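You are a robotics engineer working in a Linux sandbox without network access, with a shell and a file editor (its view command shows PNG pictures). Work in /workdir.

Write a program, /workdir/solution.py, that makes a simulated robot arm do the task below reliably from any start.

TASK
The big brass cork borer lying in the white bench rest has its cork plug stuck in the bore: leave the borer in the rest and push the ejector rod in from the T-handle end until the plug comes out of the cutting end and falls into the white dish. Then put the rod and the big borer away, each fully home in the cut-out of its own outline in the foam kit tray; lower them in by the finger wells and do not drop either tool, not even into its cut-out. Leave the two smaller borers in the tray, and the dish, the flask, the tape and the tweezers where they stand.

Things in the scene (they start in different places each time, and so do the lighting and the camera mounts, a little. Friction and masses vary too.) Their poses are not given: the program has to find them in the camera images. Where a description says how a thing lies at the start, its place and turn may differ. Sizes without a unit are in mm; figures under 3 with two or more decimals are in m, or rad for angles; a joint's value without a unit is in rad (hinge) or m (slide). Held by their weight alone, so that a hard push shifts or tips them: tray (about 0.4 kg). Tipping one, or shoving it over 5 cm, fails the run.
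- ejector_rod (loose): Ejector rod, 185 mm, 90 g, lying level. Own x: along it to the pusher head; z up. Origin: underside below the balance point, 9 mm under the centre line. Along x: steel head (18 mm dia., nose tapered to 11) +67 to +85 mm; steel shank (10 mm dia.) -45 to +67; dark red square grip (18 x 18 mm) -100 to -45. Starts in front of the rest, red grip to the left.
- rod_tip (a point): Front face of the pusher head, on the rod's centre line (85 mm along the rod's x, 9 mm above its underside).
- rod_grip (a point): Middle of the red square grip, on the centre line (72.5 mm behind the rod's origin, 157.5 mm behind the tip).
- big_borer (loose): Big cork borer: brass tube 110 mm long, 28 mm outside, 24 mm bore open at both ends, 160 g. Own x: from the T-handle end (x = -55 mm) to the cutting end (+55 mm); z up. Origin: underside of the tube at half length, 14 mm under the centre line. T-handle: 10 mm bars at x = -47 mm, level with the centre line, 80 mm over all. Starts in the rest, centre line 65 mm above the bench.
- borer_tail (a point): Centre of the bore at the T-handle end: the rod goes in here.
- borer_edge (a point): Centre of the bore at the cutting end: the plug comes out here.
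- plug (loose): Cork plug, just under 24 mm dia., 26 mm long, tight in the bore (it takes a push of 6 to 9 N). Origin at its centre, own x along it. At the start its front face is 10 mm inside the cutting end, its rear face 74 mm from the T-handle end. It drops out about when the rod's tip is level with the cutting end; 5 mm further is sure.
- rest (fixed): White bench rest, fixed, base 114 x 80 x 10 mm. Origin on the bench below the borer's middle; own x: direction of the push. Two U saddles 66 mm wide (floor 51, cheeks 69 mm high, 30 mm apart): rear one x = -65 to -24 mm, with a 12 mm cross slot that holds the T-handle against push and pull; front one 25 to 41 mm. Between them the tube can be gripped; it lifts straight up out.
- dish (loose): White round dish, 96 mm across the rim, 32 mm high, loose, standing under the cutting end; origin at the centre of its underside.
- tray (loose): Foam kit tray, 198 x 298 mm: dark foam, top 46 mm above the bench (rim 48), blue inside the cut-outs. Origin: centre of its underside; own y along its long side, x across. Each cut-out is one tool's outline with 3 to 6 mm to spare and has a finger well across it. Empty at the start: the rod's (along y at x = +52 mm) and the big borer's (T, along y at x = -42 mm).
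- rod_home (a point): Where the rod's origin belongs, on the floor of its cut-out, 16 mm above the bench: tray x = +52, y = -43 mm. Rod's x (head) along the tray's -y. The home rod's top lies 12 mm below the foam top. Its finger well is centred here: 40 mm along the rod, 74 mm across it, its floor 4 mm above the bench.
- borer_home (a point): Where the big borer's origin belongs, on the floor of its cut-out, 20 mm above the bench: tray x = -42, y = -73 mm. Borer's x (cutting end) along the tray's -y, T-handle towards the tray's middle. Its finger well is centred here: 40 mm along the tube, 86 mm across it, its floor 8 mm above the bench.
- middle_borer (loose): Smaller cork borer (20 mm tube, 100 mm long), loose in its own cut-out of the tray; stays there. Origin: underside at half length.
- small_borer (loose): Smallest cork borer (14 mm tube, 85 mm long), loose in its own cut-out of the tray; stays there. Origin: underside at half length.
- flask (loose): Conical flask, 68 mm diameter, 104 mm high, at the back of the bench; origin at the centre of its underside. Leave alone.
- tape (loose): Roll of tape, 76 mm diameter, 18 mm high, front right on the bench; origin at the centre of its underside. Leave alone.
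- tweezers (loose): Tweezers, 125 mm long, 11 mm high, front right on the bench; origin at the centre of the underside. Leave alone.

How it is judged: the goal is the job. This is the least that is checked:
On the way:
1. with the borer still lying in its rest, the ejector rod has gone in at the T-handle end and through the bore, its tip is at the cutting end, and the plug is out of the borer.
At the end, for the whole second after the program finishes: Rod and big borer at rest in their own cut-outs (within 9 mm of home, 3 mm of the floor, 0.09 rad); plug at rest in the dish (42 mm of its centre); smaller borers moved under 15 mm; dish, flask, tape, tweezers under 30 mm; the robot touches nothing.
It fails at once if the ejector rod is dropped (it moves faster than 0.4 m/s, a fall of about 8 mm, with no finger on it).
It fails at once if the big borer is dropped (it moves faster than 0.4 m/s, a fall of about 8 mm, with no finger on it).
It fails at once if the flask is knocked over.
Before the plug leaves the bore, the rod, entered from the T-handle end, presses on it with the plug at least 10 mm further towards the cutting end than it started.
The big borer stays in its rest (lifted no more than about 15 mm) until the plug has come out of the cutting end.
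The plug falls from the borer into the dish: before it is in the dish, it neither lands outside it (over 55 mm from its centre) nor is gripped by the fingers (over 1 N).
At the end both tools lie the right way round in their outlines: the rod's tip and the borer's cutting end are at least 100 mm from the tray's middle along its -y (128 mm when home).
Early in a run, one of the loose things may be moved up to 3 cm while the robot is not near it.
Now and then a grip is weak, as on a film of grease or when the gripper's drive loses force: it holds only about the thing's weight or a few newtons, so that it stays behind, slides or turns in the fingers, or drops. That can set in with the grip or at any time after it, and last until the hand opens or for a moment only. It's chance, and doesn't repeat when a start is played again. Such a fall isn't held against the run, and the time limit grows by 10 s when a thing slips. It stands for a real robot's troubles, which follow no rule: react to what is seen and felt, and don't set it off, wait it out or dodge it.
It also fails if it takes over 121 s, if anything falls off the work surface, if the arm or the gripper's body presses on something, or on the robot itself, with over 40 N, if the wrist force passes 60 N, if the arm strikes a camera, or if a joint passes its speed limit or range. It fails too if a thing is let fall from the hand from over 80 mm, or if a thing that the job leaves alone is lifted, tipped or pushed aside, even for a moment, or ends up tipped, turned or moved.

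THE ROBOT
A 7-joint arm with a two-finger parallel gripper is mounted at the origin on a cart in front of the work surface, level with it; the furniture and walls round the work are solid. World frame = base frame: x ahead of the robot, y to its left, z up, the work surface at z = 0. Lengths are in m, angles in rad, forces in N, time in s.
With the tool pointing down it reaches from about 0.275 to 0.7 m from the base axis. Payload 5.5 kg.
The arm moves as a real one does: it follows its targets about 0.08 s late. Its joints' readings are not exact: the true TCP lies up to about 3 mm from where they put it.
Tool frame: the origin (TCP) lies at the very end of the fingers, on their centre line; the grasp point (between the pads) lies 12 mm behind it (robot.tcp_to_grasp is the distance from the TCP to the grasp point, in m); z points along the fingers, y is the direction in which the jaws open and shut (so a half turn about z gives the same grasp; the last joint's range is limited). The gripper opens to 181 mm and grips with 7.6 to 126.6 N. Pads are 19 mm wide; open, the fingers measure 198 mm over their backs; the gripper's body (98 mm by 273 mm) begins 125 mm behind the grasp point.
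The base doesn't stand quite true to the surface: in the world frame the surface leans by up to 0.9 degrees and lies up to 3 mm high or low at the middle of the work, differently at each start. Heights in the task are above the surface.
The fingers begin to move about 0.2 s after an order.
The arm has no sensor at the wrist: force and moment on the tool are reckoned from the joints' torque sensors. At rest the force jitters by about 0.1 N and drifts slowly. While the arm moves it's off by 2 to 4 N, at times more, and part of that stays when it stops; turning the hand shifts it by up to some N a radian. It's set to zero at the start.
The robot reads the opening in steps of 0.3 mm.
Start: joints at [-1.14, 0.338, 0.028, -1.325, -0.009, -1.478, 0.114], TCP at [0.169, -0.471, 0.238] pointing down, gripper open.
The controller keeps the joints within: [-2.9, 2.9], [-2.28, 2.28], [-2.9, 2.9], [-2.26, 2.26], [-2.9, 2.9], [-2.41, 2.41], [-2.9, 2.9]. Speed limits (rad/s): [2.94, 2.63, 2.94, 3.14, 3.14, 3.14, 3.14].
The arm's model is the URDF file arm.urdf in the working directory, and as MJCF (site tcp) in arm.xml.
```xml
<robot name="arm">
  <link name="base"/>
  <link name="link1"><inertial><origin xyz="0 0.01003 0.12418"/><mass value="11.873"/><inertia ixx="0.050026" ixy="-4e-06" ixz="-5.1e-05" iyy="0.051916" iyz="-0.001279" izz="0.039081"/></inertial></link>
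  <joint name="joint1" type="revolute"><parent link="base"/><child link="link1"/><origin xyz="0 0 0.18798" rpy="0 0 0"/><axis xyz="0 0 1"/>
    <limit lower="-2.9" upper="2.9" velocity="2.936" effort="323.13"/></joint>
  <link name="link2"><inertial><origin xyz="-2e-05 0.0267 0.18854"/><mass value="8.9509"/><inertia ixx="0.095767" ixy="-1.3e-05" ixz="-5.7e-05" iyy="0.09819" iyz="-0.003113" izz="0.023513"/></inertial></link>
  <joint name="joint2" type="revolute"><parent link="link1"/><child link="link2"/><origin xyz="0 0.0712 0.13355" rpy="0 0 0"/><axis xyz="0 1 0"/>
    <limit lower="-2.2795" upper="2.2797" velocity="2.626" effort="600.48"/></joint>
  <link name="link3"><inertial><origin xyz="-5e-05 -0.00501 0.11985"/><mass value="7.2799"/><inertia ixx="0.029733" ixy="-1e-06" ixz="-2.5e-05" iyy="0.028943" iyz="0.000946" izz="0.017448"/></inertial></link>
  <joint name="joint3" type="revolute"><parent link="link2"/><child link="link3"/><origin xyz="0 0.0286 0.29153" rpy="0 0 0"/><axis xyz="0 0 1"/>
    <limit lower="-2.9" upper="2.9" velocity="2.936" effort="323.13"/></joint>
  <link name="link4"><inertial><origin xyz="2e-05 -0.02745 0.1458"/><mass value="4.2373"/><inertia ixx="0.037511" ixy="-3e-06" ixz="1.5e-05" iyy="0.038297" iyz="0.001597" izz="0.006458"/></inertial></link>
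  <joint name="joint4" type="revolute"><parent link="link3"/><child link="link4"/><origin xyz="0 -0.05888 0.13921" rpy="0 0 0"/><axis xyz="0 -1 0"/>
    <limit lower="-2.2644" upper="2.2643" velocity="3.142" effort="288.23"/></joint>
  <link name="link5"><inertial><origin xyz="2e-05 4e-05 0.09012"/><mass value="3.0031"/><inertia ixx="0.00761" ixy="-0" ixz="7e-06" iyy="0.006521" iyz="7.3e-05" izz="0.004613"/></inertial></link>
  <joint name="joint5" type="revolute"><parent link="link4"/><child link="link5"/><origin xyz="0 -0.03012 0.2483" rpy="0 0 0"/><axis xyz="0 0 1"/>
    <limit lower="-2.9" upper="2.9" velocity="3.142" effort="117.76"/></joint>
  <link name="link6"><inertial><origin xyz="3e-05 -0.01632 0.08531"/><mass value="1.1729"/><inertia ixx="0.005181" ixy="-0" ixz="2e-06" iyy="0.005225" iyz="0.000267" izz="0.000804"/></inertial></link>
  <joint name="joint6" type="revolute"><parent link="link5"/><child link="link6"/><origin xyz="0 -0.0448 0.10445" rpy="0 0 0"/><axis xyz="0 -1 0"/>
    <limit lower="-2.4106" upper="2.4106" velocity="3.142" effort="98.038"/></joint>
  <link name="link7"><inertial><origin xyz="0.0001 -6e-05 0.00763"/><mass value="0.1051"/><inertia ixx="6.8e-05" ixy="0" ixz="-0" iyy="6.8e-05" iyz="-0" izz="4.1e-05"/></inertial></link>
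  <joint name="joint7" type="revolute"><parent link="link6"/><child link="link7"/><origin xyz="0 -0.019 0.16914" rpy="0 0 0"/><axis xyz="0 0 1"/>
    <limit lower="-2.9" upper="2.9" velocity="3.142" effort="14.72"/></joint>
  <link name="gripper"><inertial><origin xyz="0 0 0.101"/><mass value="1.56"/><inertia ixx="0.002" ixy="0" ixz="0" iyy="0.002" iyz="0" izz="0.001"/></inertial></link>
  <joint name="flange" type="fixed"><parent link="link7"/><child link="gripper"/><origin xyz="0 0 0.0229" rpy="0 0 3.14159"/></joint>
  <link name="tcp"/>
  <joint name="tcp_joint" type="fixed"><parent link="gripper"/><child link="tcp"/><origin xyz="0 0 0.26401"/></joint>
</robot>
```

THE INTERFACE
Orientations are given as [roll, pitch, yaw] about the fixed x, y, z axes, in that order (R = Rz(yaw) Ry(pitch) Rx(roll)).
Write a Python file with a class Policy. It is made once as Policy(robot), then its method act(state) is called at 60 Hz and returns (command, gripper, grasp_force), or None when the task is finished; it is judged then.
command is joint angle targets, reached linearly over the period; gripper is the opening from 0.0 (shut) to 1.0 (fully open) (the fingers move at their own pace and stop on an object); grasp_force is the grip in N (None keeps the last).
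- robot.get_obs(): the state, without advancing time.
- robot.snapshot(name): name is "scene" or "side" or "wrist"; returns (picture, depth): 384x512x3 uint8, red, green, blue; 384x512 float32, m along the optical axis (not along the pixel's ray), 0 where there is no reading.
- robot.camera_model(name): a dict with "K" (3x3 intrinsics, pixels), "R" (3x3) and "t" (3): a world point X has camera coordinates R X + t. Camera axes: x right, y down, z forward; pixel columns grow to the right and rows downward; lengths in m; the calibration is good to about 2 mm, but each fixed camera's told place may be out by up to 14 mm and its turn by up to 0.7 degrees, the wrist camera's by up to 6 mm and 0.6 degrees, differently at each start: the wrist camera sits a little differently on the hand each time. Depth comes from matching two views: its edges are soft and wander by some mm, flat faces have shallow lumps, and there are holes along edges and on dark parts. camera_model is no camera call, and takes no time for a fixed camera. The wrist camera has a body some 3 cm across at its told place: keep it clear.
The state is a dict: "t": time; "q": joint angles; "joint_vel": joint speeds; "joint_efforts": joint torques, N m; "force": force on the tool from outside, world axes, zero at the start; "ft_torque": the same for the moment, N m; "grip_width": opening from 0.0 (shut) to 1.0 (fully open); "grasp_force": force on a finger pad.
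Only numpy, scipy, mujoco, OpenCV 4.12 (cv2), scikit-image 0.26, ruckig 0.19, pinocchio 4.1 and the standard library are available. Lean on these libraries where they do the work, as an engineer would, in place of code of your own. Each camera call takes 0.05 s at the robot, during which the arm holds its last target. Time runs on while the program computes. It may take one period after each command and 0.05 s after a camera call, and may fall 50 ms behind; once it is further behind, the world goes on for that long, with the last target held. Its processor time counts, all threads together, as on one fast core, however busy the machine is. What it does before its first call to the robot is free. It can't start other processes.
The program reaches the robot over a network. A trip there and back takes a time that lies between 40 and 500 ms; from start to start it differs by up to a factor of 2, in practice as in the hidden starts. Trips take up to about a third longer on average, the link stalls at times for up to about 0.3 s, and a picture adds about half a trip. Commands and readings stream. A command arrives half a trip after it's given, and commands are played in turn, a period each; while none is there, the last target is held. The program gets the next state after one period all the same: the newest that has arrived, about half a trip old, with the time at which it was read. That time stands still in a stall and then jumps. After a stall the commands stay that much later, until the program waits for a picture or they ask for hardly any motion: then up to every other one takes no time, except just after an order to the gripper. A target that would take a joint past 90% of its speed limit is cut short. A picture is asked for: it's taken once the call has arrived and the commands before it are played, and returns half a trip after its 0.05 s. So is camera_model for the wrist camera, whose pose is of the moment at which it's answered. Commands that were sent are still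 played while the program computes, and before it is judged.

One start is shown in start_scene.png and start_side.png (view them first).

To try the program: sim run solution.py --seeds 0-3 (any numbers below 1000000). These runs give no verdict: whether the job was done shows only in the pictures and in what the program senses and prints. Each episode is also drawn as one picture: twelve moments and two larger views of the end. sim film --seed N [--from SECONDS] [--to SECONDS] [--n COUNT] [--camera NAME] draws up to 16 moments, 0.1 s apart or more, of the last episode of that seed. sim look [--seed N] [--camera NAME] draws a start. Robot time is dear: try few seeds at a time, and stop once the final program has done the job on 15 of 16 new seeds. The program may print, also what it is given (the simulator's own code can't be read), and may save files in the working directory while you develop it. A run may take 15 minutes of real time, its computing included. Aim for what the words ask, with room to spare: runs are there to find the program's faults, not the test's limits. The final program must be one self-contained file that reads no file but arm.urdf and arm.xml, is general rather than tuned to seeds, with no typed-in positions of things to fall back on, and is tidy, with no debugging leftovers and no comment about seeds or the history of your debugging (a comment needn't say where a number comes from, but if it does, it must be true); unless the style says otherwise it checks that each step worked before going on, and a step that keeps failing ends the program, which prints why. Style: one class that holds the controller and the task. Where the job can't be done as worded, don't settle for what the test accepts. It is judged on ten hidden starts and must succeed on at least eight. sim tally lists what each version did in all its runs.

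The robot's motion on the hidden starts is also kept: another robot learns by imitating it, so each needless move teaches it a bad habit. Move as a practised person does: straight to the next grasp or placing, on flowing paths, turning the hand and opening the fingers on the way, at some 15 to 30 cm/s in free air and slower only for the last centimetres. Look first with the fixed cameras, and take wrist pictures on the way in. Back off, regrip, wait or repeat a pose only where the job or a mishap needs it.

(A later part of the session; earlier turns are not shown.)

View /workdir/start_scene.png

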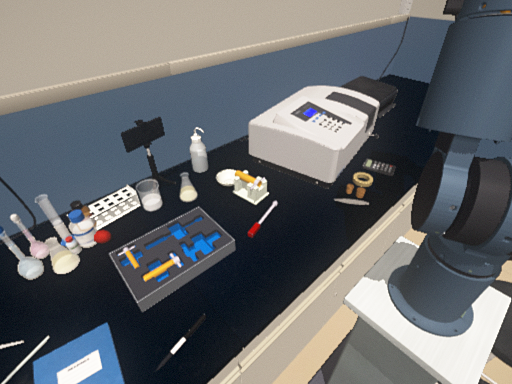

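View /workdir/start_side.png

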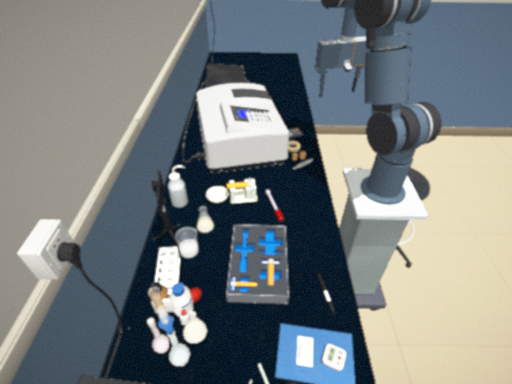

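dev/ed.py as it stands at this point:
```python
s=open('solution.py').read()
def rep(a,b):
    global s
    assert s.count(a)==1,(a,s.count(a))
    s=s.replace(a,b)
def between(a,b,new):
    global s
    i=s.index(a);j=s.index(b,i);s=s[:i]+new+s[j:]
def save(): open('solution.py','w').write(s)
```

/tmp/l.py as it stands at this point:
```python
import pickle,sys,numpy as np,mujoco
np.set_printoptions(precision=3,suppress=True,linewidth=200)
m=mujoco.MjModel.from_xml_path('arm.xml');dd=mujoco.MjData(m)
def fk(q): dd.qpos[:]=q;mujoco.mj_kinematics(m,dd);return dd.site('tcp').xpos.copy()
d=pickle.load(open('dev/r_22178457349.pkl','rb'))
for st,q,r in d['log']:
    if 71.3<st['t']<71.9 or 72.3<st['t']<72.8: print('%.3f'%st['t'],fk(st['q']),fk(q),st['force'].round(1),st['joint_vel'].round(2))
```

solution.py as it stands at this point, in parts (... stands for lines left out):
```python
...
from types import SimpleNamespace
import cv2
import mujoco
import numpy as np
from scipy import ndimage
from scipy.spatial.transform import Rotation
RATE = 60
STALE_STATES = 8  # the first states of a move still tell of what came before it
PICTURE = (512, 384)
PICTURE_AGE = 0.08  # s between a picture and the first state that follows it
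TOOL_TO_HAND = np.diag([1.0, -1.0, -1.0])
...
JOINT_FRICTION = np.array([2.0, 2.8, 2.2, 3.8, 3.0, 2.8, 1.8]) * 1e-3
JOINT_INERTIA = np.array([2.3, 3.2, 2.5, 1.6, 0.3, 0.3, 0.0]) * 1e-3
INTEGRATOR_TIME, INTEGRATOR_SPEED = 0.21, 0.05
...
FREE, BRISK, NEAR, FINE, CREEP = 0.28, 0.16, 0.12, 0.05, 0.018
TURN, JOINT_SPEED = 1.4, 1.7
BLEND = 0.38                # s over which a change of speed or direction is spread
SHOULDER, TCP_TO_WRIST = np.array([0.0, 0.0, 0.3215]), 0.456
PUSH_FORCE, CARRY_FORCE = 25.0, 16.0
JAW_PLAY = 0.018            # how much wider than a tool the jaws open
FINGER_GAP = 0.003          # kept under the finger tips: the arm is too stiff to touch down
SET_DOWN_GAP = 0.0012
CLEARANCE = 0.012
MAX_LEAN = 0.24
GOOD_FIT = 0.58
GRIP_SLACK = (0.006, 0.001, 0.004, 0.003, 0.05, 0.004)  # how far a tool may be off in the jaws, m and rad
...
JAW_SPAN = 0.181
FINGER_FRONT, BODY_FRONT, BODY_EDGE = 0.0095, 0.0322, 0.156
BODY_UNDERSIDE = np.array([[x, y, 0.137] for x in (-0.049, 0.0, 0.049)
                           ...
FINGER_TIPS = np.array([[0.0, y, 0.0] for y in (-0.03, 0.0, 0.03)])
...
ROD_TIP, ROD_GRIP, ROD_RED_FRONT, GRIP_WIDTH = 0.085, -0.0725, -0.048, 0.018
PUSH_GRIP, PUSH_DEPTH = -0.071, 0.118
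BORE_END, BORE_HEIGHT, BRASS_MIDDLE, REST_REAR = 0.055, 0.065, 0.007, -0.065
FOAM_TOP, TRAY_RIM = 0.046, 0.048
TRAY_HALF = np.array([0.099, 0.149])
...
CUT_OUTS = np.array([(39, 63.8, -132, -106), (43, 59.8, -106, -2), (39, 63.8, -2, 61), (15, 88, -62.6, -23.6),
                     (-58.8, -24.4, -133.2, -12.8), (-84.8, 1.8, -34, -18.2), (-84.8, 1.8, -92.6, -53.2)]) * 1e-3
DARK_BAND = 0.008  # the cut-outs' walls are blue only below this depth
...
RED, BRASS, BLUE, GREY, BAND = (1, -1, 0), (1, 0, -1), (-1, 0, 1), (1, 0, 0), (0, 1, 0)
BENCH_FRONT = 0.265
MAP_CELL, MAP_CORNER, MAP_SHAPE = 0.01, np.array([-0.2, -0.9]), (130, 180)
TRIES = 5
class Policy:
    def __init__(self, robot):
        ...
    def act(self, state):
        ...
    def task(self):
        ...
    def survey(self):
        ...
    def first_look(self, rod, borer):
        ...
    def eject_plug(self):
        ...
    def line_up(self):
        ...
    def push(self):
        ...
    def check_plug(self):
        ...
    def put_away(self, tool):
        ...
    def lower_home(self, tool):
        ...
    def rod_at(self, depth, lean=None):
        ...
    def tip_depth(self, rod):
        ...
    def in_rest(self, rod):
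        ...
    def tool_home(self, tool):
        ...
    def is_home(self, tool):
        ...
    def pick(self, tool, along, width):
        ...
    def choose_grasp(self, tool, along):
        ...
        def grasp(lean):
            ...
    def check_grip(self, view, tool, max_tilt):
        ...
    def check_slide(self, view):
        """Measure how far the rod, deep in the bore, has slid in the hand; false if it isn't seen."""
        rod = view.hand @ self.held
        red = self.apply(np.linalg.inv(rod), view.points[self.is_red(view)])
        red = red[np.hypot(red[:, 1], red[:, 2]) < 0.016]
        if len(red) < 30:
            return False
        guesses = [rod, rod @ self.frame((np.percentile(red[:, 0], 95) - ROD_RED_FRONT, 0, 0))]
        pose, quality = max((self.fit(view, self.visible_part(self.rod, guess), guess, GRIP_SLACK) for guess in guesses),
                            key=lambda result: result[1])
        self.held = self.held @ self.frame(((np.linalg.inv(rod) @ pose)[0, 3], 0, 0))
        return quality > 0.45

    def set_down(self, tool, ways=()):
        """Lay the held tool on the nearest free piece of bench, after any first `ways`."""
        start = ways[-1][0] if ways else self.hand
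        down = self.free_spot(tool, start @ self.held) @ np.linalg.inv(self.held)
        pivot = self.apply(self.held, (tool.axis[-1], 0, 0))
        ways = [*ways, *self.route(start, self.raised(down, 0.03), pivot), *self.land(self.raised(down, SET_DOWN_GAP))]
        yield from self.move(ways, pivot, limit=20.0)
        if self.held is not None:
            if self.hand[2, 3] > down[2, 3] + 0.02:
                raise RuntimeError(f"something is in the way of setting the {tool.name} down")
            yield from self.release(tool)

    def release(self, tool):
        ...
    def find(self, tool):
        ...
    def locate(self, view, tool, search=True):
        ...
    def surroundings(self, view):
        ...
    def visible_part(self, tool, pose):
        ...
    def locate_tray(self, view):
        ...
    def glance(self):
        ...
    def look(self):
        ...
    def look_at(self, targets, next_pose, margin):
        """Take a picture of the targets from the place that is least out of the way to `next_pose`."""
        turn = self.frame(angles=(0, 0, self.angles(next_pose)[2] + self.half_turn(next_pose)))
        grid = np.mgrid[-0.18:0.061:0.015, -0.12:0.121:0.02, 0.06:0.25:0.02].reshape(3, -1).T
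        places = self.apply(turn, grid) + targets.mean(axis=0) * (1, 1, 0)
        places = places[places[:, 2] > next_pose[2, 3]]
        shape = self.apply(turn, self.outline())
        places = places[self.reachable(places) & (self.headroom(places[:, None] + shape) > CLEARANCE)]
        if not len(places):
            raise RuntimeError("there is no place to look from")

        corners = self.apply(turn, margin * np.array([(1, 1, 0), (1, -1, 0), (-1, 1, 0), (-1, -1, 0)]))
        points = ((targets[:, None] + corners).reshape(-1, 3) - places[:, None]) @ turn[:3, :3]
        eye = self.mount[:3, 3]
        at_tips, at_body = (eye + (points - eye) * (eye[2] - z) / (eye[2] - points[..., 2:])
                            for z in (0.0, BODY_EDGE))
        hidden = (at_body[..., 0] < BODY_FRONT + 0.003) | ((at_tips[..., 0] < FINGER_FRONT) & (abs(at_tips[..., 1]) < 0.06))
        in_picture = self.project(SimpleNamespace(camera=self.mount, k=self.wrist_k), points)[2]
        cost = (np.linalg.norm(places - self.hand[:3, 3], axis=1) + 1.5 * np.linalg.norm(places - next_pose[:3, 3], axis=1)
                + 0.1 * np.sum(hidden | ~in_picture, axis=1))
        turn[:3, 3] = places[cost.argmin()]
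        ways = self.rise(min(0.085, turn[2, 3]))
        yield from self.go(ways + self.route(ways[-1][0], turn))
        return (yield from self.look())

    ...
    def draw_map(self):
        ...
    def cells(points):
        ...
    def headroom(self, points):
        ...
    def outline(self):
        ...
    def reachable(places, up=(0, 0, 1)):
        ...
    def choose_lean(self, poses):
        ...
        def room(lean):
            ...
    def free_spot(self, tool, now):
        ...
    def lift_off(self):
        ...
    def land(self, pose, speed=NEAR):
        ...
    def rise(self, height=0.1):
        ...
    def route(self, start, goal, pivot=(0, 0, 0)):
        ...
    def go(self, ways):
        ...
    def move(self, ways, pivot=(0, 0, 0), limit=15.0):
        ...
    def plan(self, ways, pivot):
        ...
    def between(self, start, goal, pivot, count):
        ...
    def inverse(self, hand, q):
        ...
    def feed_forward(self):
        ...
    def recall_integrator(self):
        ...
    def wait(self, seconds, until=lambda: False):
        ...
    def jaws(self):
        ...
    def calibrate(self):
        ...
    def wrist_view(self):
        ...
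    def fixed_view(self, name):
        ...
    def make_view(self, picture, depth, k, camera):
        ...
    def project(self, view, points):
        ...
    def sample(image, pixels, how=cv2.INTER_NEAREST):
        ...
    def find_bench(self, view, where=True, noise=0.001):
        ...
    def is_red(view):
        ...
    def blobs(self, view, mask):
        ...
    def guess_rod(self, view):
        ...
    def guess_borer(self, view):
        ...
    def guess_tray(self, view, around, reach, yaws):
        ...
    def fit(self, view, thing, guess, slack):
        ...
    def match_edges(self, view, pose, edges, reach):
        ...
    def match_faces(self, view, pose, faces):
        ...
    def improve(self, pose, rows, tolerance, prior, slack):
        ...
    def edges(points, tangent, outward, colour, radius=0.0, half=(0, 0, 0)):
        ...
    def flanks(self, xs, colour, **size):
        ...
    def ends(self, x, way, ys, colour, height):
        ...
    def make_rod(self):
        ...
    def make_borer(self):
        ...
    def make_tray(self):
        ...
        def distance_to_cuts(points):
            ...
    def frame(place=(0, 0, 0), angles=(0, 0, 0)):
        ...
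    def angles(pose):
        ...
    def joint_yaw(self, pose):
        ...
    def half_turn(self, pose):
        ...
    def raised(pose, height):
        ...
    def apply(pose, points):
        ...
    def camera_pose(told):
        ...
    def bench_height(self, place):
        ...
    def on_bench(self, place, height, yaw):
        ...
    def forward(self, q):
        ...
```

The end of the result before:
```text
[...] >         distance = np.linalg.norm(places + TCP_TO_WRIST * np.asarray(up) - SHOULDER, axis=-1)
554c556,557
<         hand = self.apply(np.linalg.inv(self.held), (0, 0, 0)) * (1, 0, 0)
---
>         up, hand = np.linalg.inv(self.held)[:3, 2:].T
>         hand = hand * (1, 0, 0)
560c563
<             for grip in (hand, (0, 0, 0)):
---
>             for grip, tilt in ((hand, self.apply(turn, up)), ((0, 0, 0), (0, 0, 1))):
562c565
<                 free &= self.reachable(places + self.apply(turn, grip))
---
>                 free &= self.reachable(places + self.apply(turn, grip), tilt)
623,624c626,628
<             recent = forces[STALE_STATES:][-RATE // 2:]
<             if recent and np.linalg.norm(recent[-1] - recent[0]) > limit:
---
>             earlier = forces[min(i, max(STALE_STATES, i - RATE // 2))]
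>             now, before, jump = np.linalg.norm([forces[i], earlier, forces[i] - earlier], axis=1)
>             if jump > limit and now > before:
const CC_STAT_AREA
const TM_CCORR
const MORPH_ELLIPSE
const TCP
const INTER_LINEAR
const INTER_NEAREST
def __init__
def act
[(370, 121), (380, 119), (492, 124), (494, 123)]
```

```bash
cd /workdir && python - <<'E'
import sys;sys.path.insert(0,'dev')
from ed import *
rep('''        pose, quality = max((self.fit(view, self.visible_part(self.rod, guess), guess, GRIP_SLACK) for guess in guesses),
                            key=lambda result: result[1])
''','''        fits = [self.fit(view, self.visible_part(self.rod, guess), guess, GRIP_SLACK) for guess in guesses]
        pose, quality = max(fits, key=lambda result: result[1])
''')
rep('''        ways = [*ways, *self.route(start, self.raised(down, 0.03), pivot), *self.land(self.raised(down, SET_DOWN_GAP))]
''','''        ways = [*ways, *self.route(start, self.raised(down, 0.03), pivot),
                *self.land(self.raised(down, SET_DOWN_GAP))]
''')
rep('''        hidden = (at_body[..., 0] < BODY_FRONT + 0.003) | ((at_tips[..., 0] < FINGER_FRONT) & (abs(at_tips[..., 1]) < 0.06))
''','''        hidden = at_body[..., 0] < BODY_FRONT + 0.003
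        hidden |= (at_tips[..., 0] < FINGER_FRONT) & (abs(at_tips[..., 1]) < 0.06)
''')
rep('''        cost = (np.linalg.norm(places - self.hand[:3, 3], axis=1) + 1.5 * np.linalg.norm(places - next_pose[:3, 3], axis=1)
                + 0.1 * np.sum(hidden | ~in_picture, axis=1))
''','''        there, onward = (np.linalg.norm(places - pose[:3, 3], axis=1) for pose in (self.hand, next_pose))
        cost = there + 1.5 * onward + 0.1 * np.sum(hidden | ~in_picture, axis=1)
''')
save()
E
mv dev/r_*.pkl dev/old/
mk(){ (cat dev/final_look.py; echo "FAULTS=$1"; cat dev/fault.py) > /tmp/x.py; python dev/mk.py /tmp/x.py; }; mk "[('pull',.035)]"; sim run dev/run.py --seeds 18
```

```text
seed 18: ran (54.74 s, 2.13 s of it while the program computed)
  peaks (forces smoothed over 0.04 s; joint_speed as a share of its limit): {'wrist_N': 41.68, 'joint_speed': 0.53}
  printed:
    dev/r_22232082815.pkl
    4.6 locate rod [ 459.5  160.     7.5   -0.1    2.5 -927.3] [0.27, 0.92]
    4.6 locate borer [574.4 181.5  64.6  -5.9   0.6 151.3] [0.53, 0.53, 0.97]
    6.2 locate rod [ 459.5  159.4    7.7   -0.    -0.3 -926.3] [0.95, 0.95]
    8.0 pick rod True w 17.8 F 18.2 roll -0.00
    10.1 grip True [70.5 -0.   6.   0.   0.2  0. ] [70.5  0.1  4.5 -0.  21.3 -0.3] 0.95
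    11.5 MOVE ABORTED force [350.  147.3  56.8]
    11.5 push False -16.6 lean 0.00
    13.9 locate rod [ 417.6  129.5    7.7    6.1   -5.8 -350.6] [0.97]
    15.1 pick rod True w 17.8 F 17.8 roll 0.00
    16.6 grip True [71.  -0.   5.9  0.  -0.5  0. ] [70.9  0.1  5.7 -0.   1.8 -0.4] 0.96
    19.7 slide True 71.0 [0.96, 0.96]
    19.7 push True 118.1 lean 0.00
    20.6 INDUCED pull 0.035
    22.0 MOVE ABORTED lost [324.9 147.3  40.1]
    23.6 locate rod [ 445.3  162.4   37.1   -3.4 -312.5  150.1] [0.0, 0.96]
    25.4 pick rod True w 17.8 F 25.0 roll 0.00
    27.4 grip False [  70.    -0.    16.5    0.  -155.6    0. ] [  69.8   -0.4   16.7    0.2 -152.2   -1.5] 0.95
    29.8 locate rod [ 396.3  123.7    7.5    6.5   -5.9 -366.7] [0.97]
    31.5 pick rod True w 9.6 F 16.0 roll 0.00
    33.0 MOVE ABORTED lost [447.4 196.6  91.9]
    34.4 locate rod [ 421.9  142.8    6.7   -0.    -3.1 -325.1] [0.0, 0.96]
    36.4 pick rod True w 9.6 F 16.0 roll 0.00
    38.9 tray [510.8 414.3   0.    4.6  -6.8  94.4] [0.94]
    38.9 grip True [-0.3 -0.   5.8 -1.4  0.8  0. ] [-0.  -0.   7.  -1.4 -1.1 -0.2] 0.77
    41.2 locate rod [  566.5   376.5    25.2     6.8     4.3 -1477.8] [0.9]
    41.2 tray [511.  413.8   0.1   4.2  -7.1  94.9] [0.91]
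    41.2 home rod True [-0.8 -0.1 -0.  -0.3  0.1 -1.9]
    43.9 locate borer [575.6 180.3  64.9  30.   -2.3 145.6] [0.93, 0.51, 0.93]
    45.9 pick borer True w 27.9 F 16.0 roll 0.00
    48.5 tray [509.4 414.1  -0.7   3.5  -6.5  92.3] [0.79]
    48.5 grip True [ 4.8  0.   9.8 30.7  0.4  0. ] [ 4.6  0.  10.  30.7  1.7 -0.3] 0.93
    50.8 locate borer [  473.7   337.2    33.4     6.4     8.5 -1480.4] [0.93]
    50.8 tray [509.7 413.9   0.1   4.2  -6.5  94.6] [0.73, 0.73]
    50.8 home borer True [-0.2 -0.9 -0.1 -0.1  4.3 -4.3]
    51.7 DONE
    53.0 home rod True [ 3.   0.5 -0.2  0.6 -1.   9.2]
    53.0 home borer True [ 0.6 -1.4 -0.3 -0.3  1.7  0.1]
    53.0 END
seed 18 drawn, picture: /workdir/pics/film_28_18.png
1 run
```

```bash
cd /workdir && cat > /tmp/l.py <<'E'
import pickle,sys,numpy as np,mujoco
np.set_printoptions(precision=4,suppress=True,linewidth=200)
m=mujoco.MjModel.from_xml_path('arm.xml');dd=mujoco.MjData(m)
def fk(q): dd.qpos[:]=q;mujoco.mj_kinematics(m,dd);return dd.site('tcp').xpos.copy()
d=pickle.load(open(sys.argv[1],'rb'));a,b=map(float,sys.argv[2:4])
for st,q,r in d['log']:
    if a<st['t']<b: print('%.3f'%st['t'],fk(st['q']),fk(q),st['force'].round(1),st['ft_torque'].round(2),'%.1f %.1f'%(st['grasp_force'],st['grip_width']*181))
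E
python /tmp/l.py dev/r_22232082815.pkl 9.3 11.7; sim film --seed 18 --from 9.4 --to 12 --n 12 --camera side
```

```text
9.317 [0.349  0.1845 0.0606] [0.3273 0.1497 0.057 ] [ 1.2 -0.9 -0.5] [ 0.15  0.09 -0.09] 25.0 17.8
9.333 [0.3469 0.1827 0.0603] [0.3276 0.1484 0.0569] [-0.1 -3.3 -1.1] [0.01 0.09 0.23] 25.0 17.8
9.350 [0.3449 0.1808 0.0601] [0.3282 0.1474 0.0569] [ 0.5 -3.3 -0.6] [0.07 0.16 0.09] 25.0 17.8
9.367 [0.343  0.1788 0.0599] [0.329  0.1466 0.0568] [ 0.5 -2.9 -0.8] [0.07 0.18 0.04] 25.0 17.8
9.383 [0.3412 0.1769 0.0597] [0.33   0.146  0.0568] [ 0.4 -3.  -1.3] [-0.03  0.14  0.05] 25.0 17.8
9.408 [0.3388 0.174  0.0595] [0.3313 0.1457 0.0568] [ 1.  -1.7 -0.9] [-0.01  0.14 -0.15] 25.0 17.8
9.425 [0.3374 0.1721 0.0595] [0.3327 0.1454 0.0568] [-0.7 -3.1 -0.8] [0.   0.18 0.25] 25.0 17.8
9.433 [0.3367 0.1711 0.0594] [0.3342 0.1454 0.0568] [ 0.3 -3.  -0.7] [0.01 0.17 0.11] 25.0 17.8
9.450 [0.3355 0.1692 0.0594] [0.3357 0.1454 0.0568] [ 1.  -3.6 -0.3] [0.04 0.18 0.09] 25.0 17.8
9.467 [0.3343 0.1673 0.0593] [0.3372 0.1455 0.0568] [ 0.6 -2.5  0.8] [0.22 0.28 0.05] 25.0 17.8
9.483 [0.3333 0.1653 0.0593] [0.3387 0.1457 0.0568] [ 0.2 -2.7  0.9] [0.23 0.31 0.18] 25.0 17.8
9.500 [0.3324 0.1634 0.0592] [0.34   0.1459 0.0568] [ 0.6 -3.4 -0.5] [-0.    0.17  0.16] 25.0 17.8
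9.525 [0.3313 0.1605 0.0591] [0.3411 0.146  0.0568] [ 0.7 -4.5 -0.5] [-0.04  0.18  0.28] 25.0 17.8
9.542 [0.3306 0.1587 0.059 ] [0.3421 0.1462 0.0568] [ 0.3 -4.5 -1.4] [-0.17  0.09  0.27] 25.0 17.8
9.550 [0.3304 0.1577 0.059 ] [0.3429 0.1463 0.0568] [ 0.1 -3.1 -1.1] [-0.13  0.12  0.16] 25.0 17.8
9.567 [0.3299 0.156  0.0589] [0.3435 0.1464 0.0568] [-0.1 -4.2 -1.1] [-0.15  0.14  0.25] 25.0 17.8
9.583 [0.3296 0.1543 0.0588] [0.3439 0.1464 0.0568] [ 0.1 -3.9 -1.4] [-0.18  0.12  0.23] 25.0 17.8
9.583 [0.3296 0.1543 0.0588] [0.3442 0.1465 0.0568] [ 0.1 -3.9 -1.4] [-0.18  0.12  0.23] 25.0 17.8
9.600 [0.3296 0.1528 0.0587] [0.3444 0.1465 0.0568] [-2.6 -4.8 -0.3] [-0.12  0.45  0.4 ] 25.0 17.8
9.617 [0.3299 0.1515 0.0587] [0.3445 0.1465 0.0568] [-1.7 -3.9 -0.5] [-0.11  0.4   0.25] 25.0 17.8
9.650 [0.3309 0.1494 0.0585] [0.3445 0.1465 0.0568] [ 1.1 -2.1  2.1] [0.26 0.33 0.18] 25.0 17.8
9.667 [0.3312 0.1482 0.0583] [0.3446 0.1465 0.0568] [ 0.4 -3.2  0.2] [-0.    0.23  0.25] 25.0 17.8
9.692 [0.3319 0.1468 0.0581] [0.3446 0.1465 0.0568] [-1.6 -3.7 -1.1] [-0.12  0.28  0.37] 25.0 17.8
9.708 [0.3327 0.1461 0.058 ] [0.3446 0.1465 0.0568] [-0.9 -4.5 -0.8] [-0.12  0.29  0.44] 25.0 17.8
9.717 [0.3332 0.1458 0.0579] [0.3446 0.1465 0.0568] [-1.8 -4.9 -1.1] [-0.12  0.29  0.56] 25.0 17.8
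9.733 [0.3343 0.1454 0.058 ] [0.3446 0.1465 0.0568] [-1.4 -4.4 -1.5] [-0.13  0.13  0.63] 25.0 17.8
9.750 [0.3355 0.1451 0.0581] [0.3446 0.1465 0.0568] [-0.9 -4.9 -1.2] [-0.1   0.14  0.63] 25.0 17.8
9.767 [0.3367 0.1449 0.0582] [0.3446 0.1465 0.0568] [-0.5 -4.1 -0.5] [-0.03  0.19  0.49] 25.0 17.8
9.783 [0.3379 0.1448 0.0584] [0.3446 0.1465 0.0568] [-1.  -3.5 -0.7] [-0.05  0.16  0.47] 25.0 17.8
10.142 [0.3454 0.1462 0.0569] [0.3446 0.1465 0.0568] [ 0.6 -4.6  0.1] [0.03 0.19 0.48] 25.0 17.8
10.158 [0.3454 0.1462 0.0569] [0.3446 0.1465 0.0568] [ 0.7 -4.1  0.1] [0.08 0.17 0.48] 25.0 17.8
10.175 [0.3453 0.1463 0.0569] [0.3446 0.1465 0.0568] [ 0.6 -4.7 -0.1] [0.01 0.17 0.5 ] 25.0 17.8
10.200 [0.3453 0.1463 0.0569] [0.3446 0.1465 0.0568] [ 0.8 -4.4  0.2] [0.07 0.17 0.5 ] 25.0 17.8
10.217 [0.3453 0.1463 0.0569] [0.3446 0.1465 0.0568] [ 0.7 -4.3  0.2] [0.06 0.22 0.5 ] 25.0 17.8
10.233 [0.3453 0.1464 0.0569] [0.3446 0.1465 0.0568] [ 0.7 -4.4  0.4] [0.08 0.2  0.48] 25.0 17.8
10.250 [0.3453 0.1464 0.0569] [0.3446 0.1465 0.0568] [ 0.7 -4.5  0.3] [0.06 0.19 0.49] 25.0 17.8
10.250 [0.3453 0.1464 0.0569] [0.3446 0.1465 0.0568] [ 0.7 -4.5  0.3] [0.06 0.19 0.49] 25.0 17.8
10.258 [0.3452 0.1464 0.0569] [0.3447 0.1465 0.0568] [ 0.6 -4.4  0.3] [0.06 0.22 0.51] 25.0 17.8
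10.275 [0.3452 0.1464 0.0569] [0.3448 0.1465 0.0568] [ 0.6 -4.3  0.3] [0.08 0.21 0.5 ] 25.0 17.8
10.317 [0.3452 0.1465 0.0568] [0.3449 0.1465 0.0568] [ 0.6 -4.4  0.1] [0.06 0.22 0.5 ] 25.0 17.8
10.325 [0.3452 0.1465 0.0568] [0.3451 0.1465 0.0568] [ 0.6 -4.4  0.5] [0.05 0.19 0.5 ] 25.0 17.8
10.342 [0.3452 0.1465 0.0568] [0.3454 0.1466 0.0568] [ 0.8 -4.4  0.1] [0.07 0.2  0.47] 25.0 17.8
10.358 [0.3452 0.1465 0.0568] [0.3457 0.1466 0.0568] [ 0.5 -4.2  0.1] [0.05 0.19 0.47] 25.0 17.8
10.375 [0.3452 0.1465 0.0568] [0.3461 0.1467 0.0568] [ 0.7 -4.3  0.1] [0.06 0.2  0.47] 25.0 17.8
10.392 [0.3452 0.1465 0.0568] [0.3466 0.1467 0.0568] [ 0.7 -4.1  0.3] [0.06 0.19 0.46] 25.0 17.8
10.408 [0.3452 0.1465 0.0568] [0.3472 0.1468 0.0568] [ 0.5 -4.4 -0. ] [0.06 0.21 0.47] 25.0 17.8
10.433 [0.3452 0.1465 0.0569] [0.3478 0.1469 0.0568] [ 0.8 -4.2 -0.3] [0.01 0.14 0.44] 25.0 17.8
10.442 [0.3452 0.1466 0.057 ] [0.3485 0.147  0.0568] [ 0.4 -4.1 -0.2] [0.03 0.19 0.45] 25.0 17.8
10.442 [0.3452 0.1466 0.057 ] [0.3492 0.1472 0.0568] [ 0.4 -4.1 -0.2] [0.03 0.19 0.45] 25.0 17.8
10.458 [0.3452 0.1466 0.057 ] [0.35   0.1473 0.0568] [ 1.  -3.7  0.1] [0.02 0.08 0.43] 25.0 17.8
10.475 [0.3452 0.1467 0.0571] [0.3508 0.1474 0.0568] [ 0.6 -4.1 -0.6] [-0.05  0.13  0.43] 25.0 17.8
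10.508 [0.3453 0.1469 0.0571] [0.3516 0.1475 0.0568] [ 0.8 -3.8 -0. ] [0.02 0.14 0.44] 25.0 17.8
10.517 [0.3453 0.1469 0.0571] [0.3525 0.1476 0.0568] [ 0.4 -3.1  0.2] [0.09 0.18 0.41] 25.0 17.8
10.533 [0.3454 0.1469 0.057 ] [0.3533 0.1478 0.0568] [ 0.6 -2.9 -0.6] [0.03 0.13 0.34] 25.0 17.8
10.558 [0.3456 0.1468 0.0569] [0.3541 0.1479 0.0568] [ 0.9 -3.2 -0.5] [-0.03  0.11  0.35] 25.0 17.8
10.575 [0.3458 0.1466 0.0568] [0.3549 0.148  0.0569] [ 0.6 -3.7 -0.3] [-0.02  0.13  0.38] 25.0 17.8
10.592 [0.346  0.1465 0.0567] [0.3557 0.1481 0.0569] [ 0.5 -3.7 -0.5] [-0.04  0.14  0.38] 25.0 17.8
10.608 [0.3463 0.1463 0.0567] [0.3566 0.1483 0.0569] [ 0.3 -4.  -0.6] [-0.05  0.14  0.39] 25.0 17.8
10.625 [0.3466 0.1462 0.0566] [0.3574 0.1484 0.0569] [-0.5 -3.6 -0.6] [-0.02  0.19  0.39] 25.0 17.8
10.633 [0.3468 0.1462 0.0565] [0.3582 0.1485 0.0569] [-0.5 -2.5 -0.2] [0.02 0.19 0.4 ] 25.0 17.8
10.650 [0.3472 0.146  0.0564] [0.359  0.1486 0.0569] [-1.5 -4.5 -1.2] [-0.22  0.23  0.45] 25.0 17.8
10.675 [0.3483 0.1462 0.0564] [0.3599 0.1488 0.0569] [ 1.5 -2.1 -0.1] [ 0.08 -0.03  0.37] 25.0 17.8
10.692 [0.3489 0.1463 0.0565] [0.3607 0.1489 0.0569] [ 2.  -2.3 -0.2] [ 0.04 -0.04  0.26] 25.0 17.8
10.708 [0.3491 0.1463 0.0564] [0.3615 0.149  0.0569] [ 2.6 -2.2 -1.2] [-0.01 -0.12  0.24] 25.0 17.8
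10.725 [0.3491 0.1462 0.0564] [0.3623 0.1492 0.0569] [-0.1 -3.2 -1.1] [-0.15  0.2   0.23] 25.0 17.8
10.742 [0.3493 0.1462 0.0564] [0.3632 0.1493 0.0569] [ 0.2 -3.7 -1.8] [-0.23  0.09  0.27] 25.0 17.8
10.758 [0.3496 0.1465 0.0565] [0.364  0.1494 0.0569] [-0.5 -3.7 -1.7] [-0.14  0.2   0.31] 25.0 17.8
10.775 [0.3502 0.1467 0.0566] [0.3648 0.1495 0.0569] [-0.5 -3.9 -1.7] [-0.19  0.17  0.37] 25.0 17.8
10.792 [0.351  0.1471 0.0568] [0.3656 0.1497 0.0569] [-0.9 -4.2 -0.7] [-0.11  0.27  0.43] 25.0 17.8
10.800 [0.3515 0.1474 0.0569] [0.3665 0.1498 0.0569] [-0.4 -3.6 -0.9] [-0.08  0.23  0.38] 25.0 17.8
10.817 [0.3526 0.1478 0.0571] [0.3673 0.1499 0.057 ] [-0.7 -3.9 -1.1] [-0.12  0.19  0.45] 25.0 17.8
10.842 [0.3544 0.1486 0.0574] [0.3681 0.15   0.057 ] [-0.5 -3.4  0.1] [0.07 0.2  0.58] 25.0 17.8
10.867 [0.3562 0.1492 0.0577] [0.3689 0.1502 0.057 ] [ 0.3 -3.6  0.7] [0.11 0.27 0.47] 25.0 17.8
10.883 [0.3571 0.1494 0.0578] [0.3698 0.1503 0.057 ] [-12.7  -3.8   6.1] [-0.31  4.71  0.47] 25.0 17.8
10.892 [0.3571 0.1493 0.0577] [0.3698 0.1503 0.057 ] [-19.7  -5.1   1.6] [-0.47  5.68  0.52] 25.0 17.8
10.908 [0.3572 0.1489 0.0576] [0.3669 0.1498 0.0569] [-19.7  -5.5   4. ] [-0.43  5.92  0.58] 25.0 17.8
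10.925 [0.3572 0.1485 0.0574] [0.3641 0.1494 0.0569] [-20.7  -4.9   4.5] [-0.25  6.    0.69] 25.1 17.8
10.942 [0.3573 0.1482 0.0571] [0.3613 0.149  0.0569] [-24.5  -6.    4.5] [-0.52  7.13  0.72] 25.0 17.8
10.958 [0.3574 0.1479 0.0568] [0.3585 0.1486 0.0569] [-29.1  -7.8   5.5] [-0.79  8.24  0.77] 25.0 17.8
10.975 [0.3576 0.1476 0.0565] [0.3556 0.1481 0.0569] [-29.8  -7.7   3.6] [-0.91  8.15  0.73] 25.0 17.8
10.992 [0.3577 0.1474 0.0561] [0.3528 0.1477 0.0568] [-32.5  -8.5   3.9] [-0.95  8.78  0.79] 25.0 17.8
11.008 [0.3579 0.1472 0.0558] [0.35   0.1473 0.0568] [-33.9  -9.2   4.1] [-1.04  9.39  0.86] 25.0 17.8
11.033 [0.3581 0.1471 0.0554] [0.35   0.1473 0.0568] [-35.5  -8.6   4.3] [-1.08 10.24  0.72] 25.0 17.8
11.050 [0.3583 0.147  0.0552] [0.35   0.1473 0.0568] [-37.8  -8.9   4.7] [-1.2  11.08  0.75] 25.1 17.8
11.058 [0.3585 0.147  0.055 ] [0.35   0.1473 0.0568] [-40.2  -9.9   4.5] [-1.24 11.    0.71] 25.0 17.8
11.075 [0.3588 0.1469 0.0549] [0.35   0.1473 0.0568] [-39.8  -9.8   4.1] [-1.29 11.27  0.71] 25.0 17.8
11.092 [0.3592 0.1469 0.0547] [0.35   0.1473 0.0568] [-40.6 -10.3   4.8] [-1.32 11.62  0.7 ] 25.0 17.8
11.108 [0.3597 0.1469 0.0546] [0.35   0.1473 0.0568] [-42.5 -10.7   4.7] [-1.46 12.04  0.71] 25.0 17.8
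11.125 [0.3599 0.1469 0.0545] [0.35   0.1473 0.0568] [-39.6 -10.9   4.2] [-1.47 11.85  0.83] 25.1 17.8
11.142 [0.3598 0.1471 0.0545] [0.35   0.1473 0.0568] [-33.6 -10.6   1.6] [-1.28  9.67  0.78] 25.0 17.8
11.167 [0.3596 0.1476 0.0547] [0.35   0.1473 0.0568] [-24.6  -8.7   2.8] [-1.03  7.02  0.67] 24.9 17.8
11.175 [0.3596 0.1478 0.0547] [0.35   0.1473 0.0568] [-23.7  -9.3   2.5] [-1.17  6.9   0.57] 24.9 17.8
11.183 [0.3595 0.148  0.0548] [0.35   0.1473 0.0568] [-22.3 -10.    2.5] [-1.26  6.5   0.54] 24.9 17.8
11.200 [0.3594 0.1484 0.0548] [0.35   0.1473 0.0568] [-13.3  -8.    2.3] [-0.92  4.28  0.34] 24.9 17.8
11.225 [0.3591 0.149  0.0549] [0.35   0.1473 0.0568] [ 0.9 -6.1 -0.4] [-0.23  0.48  0.46] 24.9 17.8
11.242 [0.3587 0.1493 0.055 ] [0.35   0.1473 0.0568] [ 3.  -3.1 -0.2] [ 0.19 -0.03  0.47] 24.9 17.8
11.258 [0.358  0.1492 0.0552] [0.35   0.1473 0.0568] [ 0.4 -2.5 -0.4] [0.26 0.24 0.48] 24.9 17.8
11.275 [0.357  0.1488 0.0553] [0.35   0.1473 0.0568] [ 3.9 -6.1 -1.4] [-0.17 -0.13  0.43] 24.9 17.8
11.292 [0.3558 0.1485 0.0555] [0.35   0.1473 0.0568] [ 1.3 -4.7 -1.1] [-0.08  0.09  0.39] 24.9 17.8
11.308 [0.3545 0.1482 0.0558] [0.35   0.1473 0.0568] [ 1.6 -4.9 -2.1] [-0.22  0.08  0.25] 24.9 17.8
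11.317 [0.3539 0.148  0.0559] [0.35   0.1473 0.0568] [ 0.9 -5.2 -1.3] [-0.2   0.25  0.24] 24.9 17.8
11.333 [0.3528 0.1478 0.0563] [0.35   0.1473 0.0568] [ 0.7 -4.7 -1.4] [-0.19  0.2   0.26] 24.9 17.8
11.367 [0.3517 0.1478 0.057 ] [0.35   0.1473 0.0568] [ 0.3 -5.2 -2.1] [-0.29  0.07  0.4 ] 24.9 17.8
11.383 [0.3516 0.1479 0.0574] [0.35   0.1473 0.0568] [ 0.3 -4.2 -1.6] [-0.24  0.07  0.33] 24.9 17.8
11.400 [0.3516 0.1481 0.0577] [0.35   0.1473 0.0568] [ 0.3 -4.6 -1.6] [-0.24  0.03  0.43] 24.9 17.8
11.408 [0.3516 0.1482 0.0578] [0.35   0.1473 0.0568] [ 0.6 -4.7 -1.8] [-0.26 -0.03  0.43] 24.9 17.8
11.425 [0.3518 0.1483 0.058 ] [0.35   0.1473 0.0568] [ 2.  -3.6 -1.1] [-0.14 -0.16  0.38] 24.9 17.8
11.442 [0.3518 0.1483 0.058 ] [0.35   0.1473 0.0568] [ 1.1 -4.1 -1.5] [-0.2  -0.03  0.38] 24.9 17.8
11.458 [0.3517 0.1483 0.058 ] [0.35   0.1473 0.0568] [ 1.6 -4.4 -2.4] [-0.22 -0.06  0.38] 24.9 17.8
11.467 [0.3517 0.1483 0.058 ] [0.35   0.1473 0.0568] [ 1.2 -4.2 -2.2] [-0.21 -0.01  0.37] 24.9 17.8
11.483 [0.3518 0.1483 0.058 ] [0.35   0.1473 0.0568] [ 1.4 -4.  -1.6] [-0.2  -0.07  0.37] 24.9 17.8
11.508 [0.3517 0.1483 0.058 ] [0.35   0.1473 0.0568] [ 1.  -4.5 -2.2] [-0.23 -0.02  0.39] 24.9 17.8
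11.525 [0.3518 0.1483 0.058 ] [0.35   0.1473 0.0568] [ 1.4 -4.3 -1.9] [-0.23 -0.09  0.41] 24.9 17.8
11.542 [0.3517 0.1483 0.058 ] [0.35   0.1473 0.0568] [ 0.9 -4.2 -2. ] [-0.23 -0.05  0.41] 24.9 17.8
11.558 [0.3518 0.1483 0.058 ] [0.35   0.1473 0.0568] [ 1.3 -3.9 -2. ] [-0.23 -0.07  0.42] 24.9 17.8
11.567 [0.3518 0.1483 0.058 ] [0.35   0.1473 0.0569] [ 1.2 -4.2 -2.1] [-0.22 -0.07  0.42] 24.9 17.8
11.583 [0.3517 0.1483 0.058 ] [0.35   0.1473 0.0571] [ 1.  -4.3 -2. ] [-0.22 -0.04  0.42] 24.9 17.8
11.608 [0.3518 0.1483 0.058 ] [0.35   0.1473 0.0573] [ 1.3 -4.4 -1.9] [-0.21 -0.05  0.43] 24.9 17.8
11.625 [0.3517 0.1483 0.058 ] [0.35   0.1473 0.0578] [ 1.2 -4.4 -2. ] [-0.22 -0.04  0.43] 24.9 17.8
11.633 [0.3517 0.1483 0.058 ] [0.35   0.1473 0.0584] [ 1.2 -4.4 -1.7] [-0.21 -0.03  0.43] 24.9 17.8
11.650 [0.3517 0.1483 0.058 ] [0.3501 0.1473 0.0592] [ 1.2 -4.3 -1.7] [-0.21 -0.04  0.43] 24.9 17.8
11.667 [0.3518 0.1483 0.058 ] [0.3501 0.1473 0.0603] [ 1.2 -4.3 -1.7] [-0.21 -0.04  0.42] 24.9 17.8
11.683 [0.3518 0.1483 0.058 ] [0.3501 0.1473 0.0616] [ 1.3 -4.5 -1.8] [-0.21 -0.03  0.43] 24.9 17.8
picture: /workdir/pics/part_2_18.png
```

View /workdir/pics/part_2_18.png

```bash
cd /workdir && python dev/show.py dev/r_22232082815.pkl; grep -n "" dev/show.py | head -40
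```

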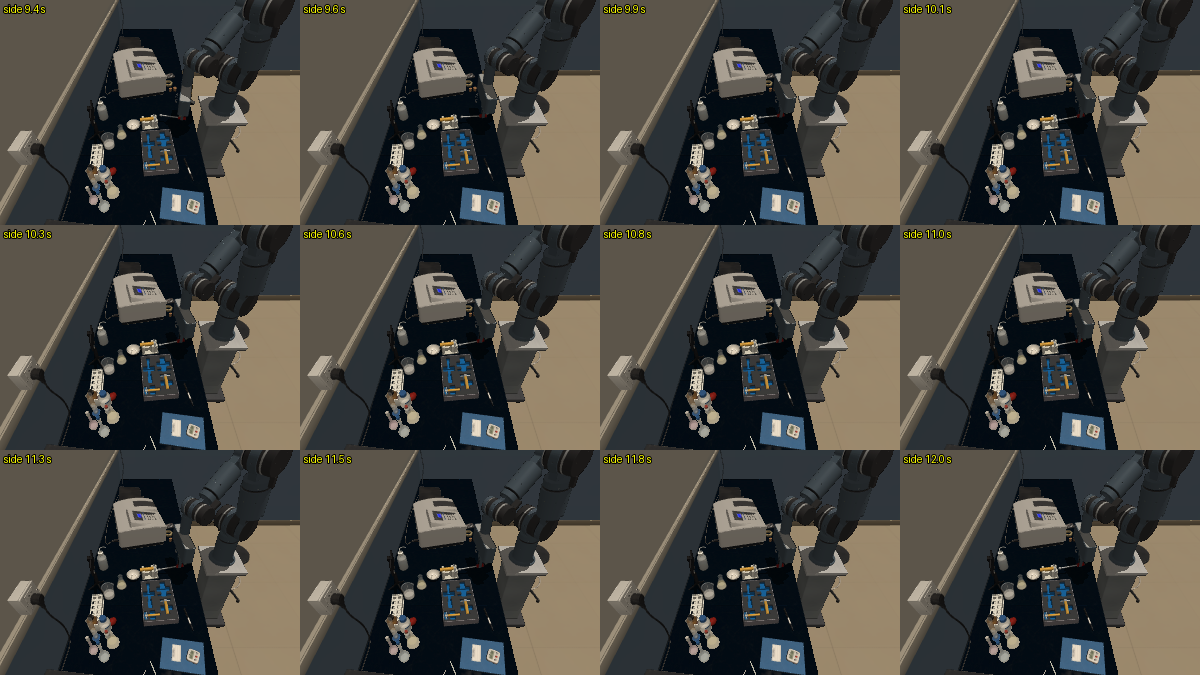

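```text
1:import sys;sys.path.insert(0,'dev')
2:from off import *;from plot import plot
3:from scipy.spatial import cKDTree
4:f=sys.argv[1] if len(sys.argv)>1 else sorted(glob.glob('dev/r_*.pkl'))[-1]
5:D=pickle.load(open(f,'rb'));r=Fake([D['V'][0]]*3);p=P(r);p.mount=D['mount'];p.wrist_k=D['k']
6:ims=[]
7:for i,v in enumerate(D['V']):
8:    if i<2: continue
9:    if v['name']!='wrist': ims.append(cv2.resize(v['pic'][0][...,::-1],(640,480))[:400]);continue
10:    view=p.make_view(*v['pic'],p.wrist_k,p.forward(v['obs']['q']-S.PICTURE_AGE*v['obs']['joint_vel'])@p.mount);best={}
11:    for j,n,T,q,g in D['fits']:
12:        n=n.replace('rodpart','rod')
13:        if j==i and q>best.get(n,(0,-1))[1]: best[n]=(T,q)
14:    a=draw(p,view,[(getattr(p,n),T) for n,(T,q) in best.items()])[:640];cv2.putText(a,'%.1f'%v['obs']['t'],(5,30),0,1,(0,255,255),2)
15:    ims.append(cv2.resize(a,(640,400),interpolation=cv2.INTER_AREA))
16:ims+=[ims[0]*0]*(-len(ims)%3);cv2.imwrite('/tmp/a.png',np.vstack([np.hstack(ims[i:i+3]) for i in range(0,len(ims),3)]))
17:L=D['log'];t=np.array([l[0]['t'] for l in L]);H=np.array([p.forward(l[0]['q'])[:3,3] for l in L]);C=np.array([p.forward(l[1])[:3,3] for l in L])
18:dev=[]
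19:for i in range(len(L)):
20:    c=C[max(0,i-60):i+1];c=np.stack([np.interp(np.arange(0,len(c)-.99,.05),np.arange(len(c)),x) for x in c.T],1);d=H[i]-c;dev.append(d[np.linalg.norm(d,axis=1).argmin()])
21:sp=np.r_[0,np.linalg.norm(np.diff(C,axis=0),axis=1)*60]
22:cv2.imwrite('/tmp/b.png',np.vstack([plot(t,np.array(dev)*1e3,4,'off path xyz',step=1,h=300),plot(t,np.c_[H[:,2],sp]-.15,.15,'z(red), cmd speed(green) -0.15',step=.05,h=300),plot(t,[l[0]['force'] for l in L],16,'force',step=4,h=300),plot(t,[(l[0]['grip_width']*181,l[0]['grasp_force']) for l in L],50,'width, grip',step=10)]))
```

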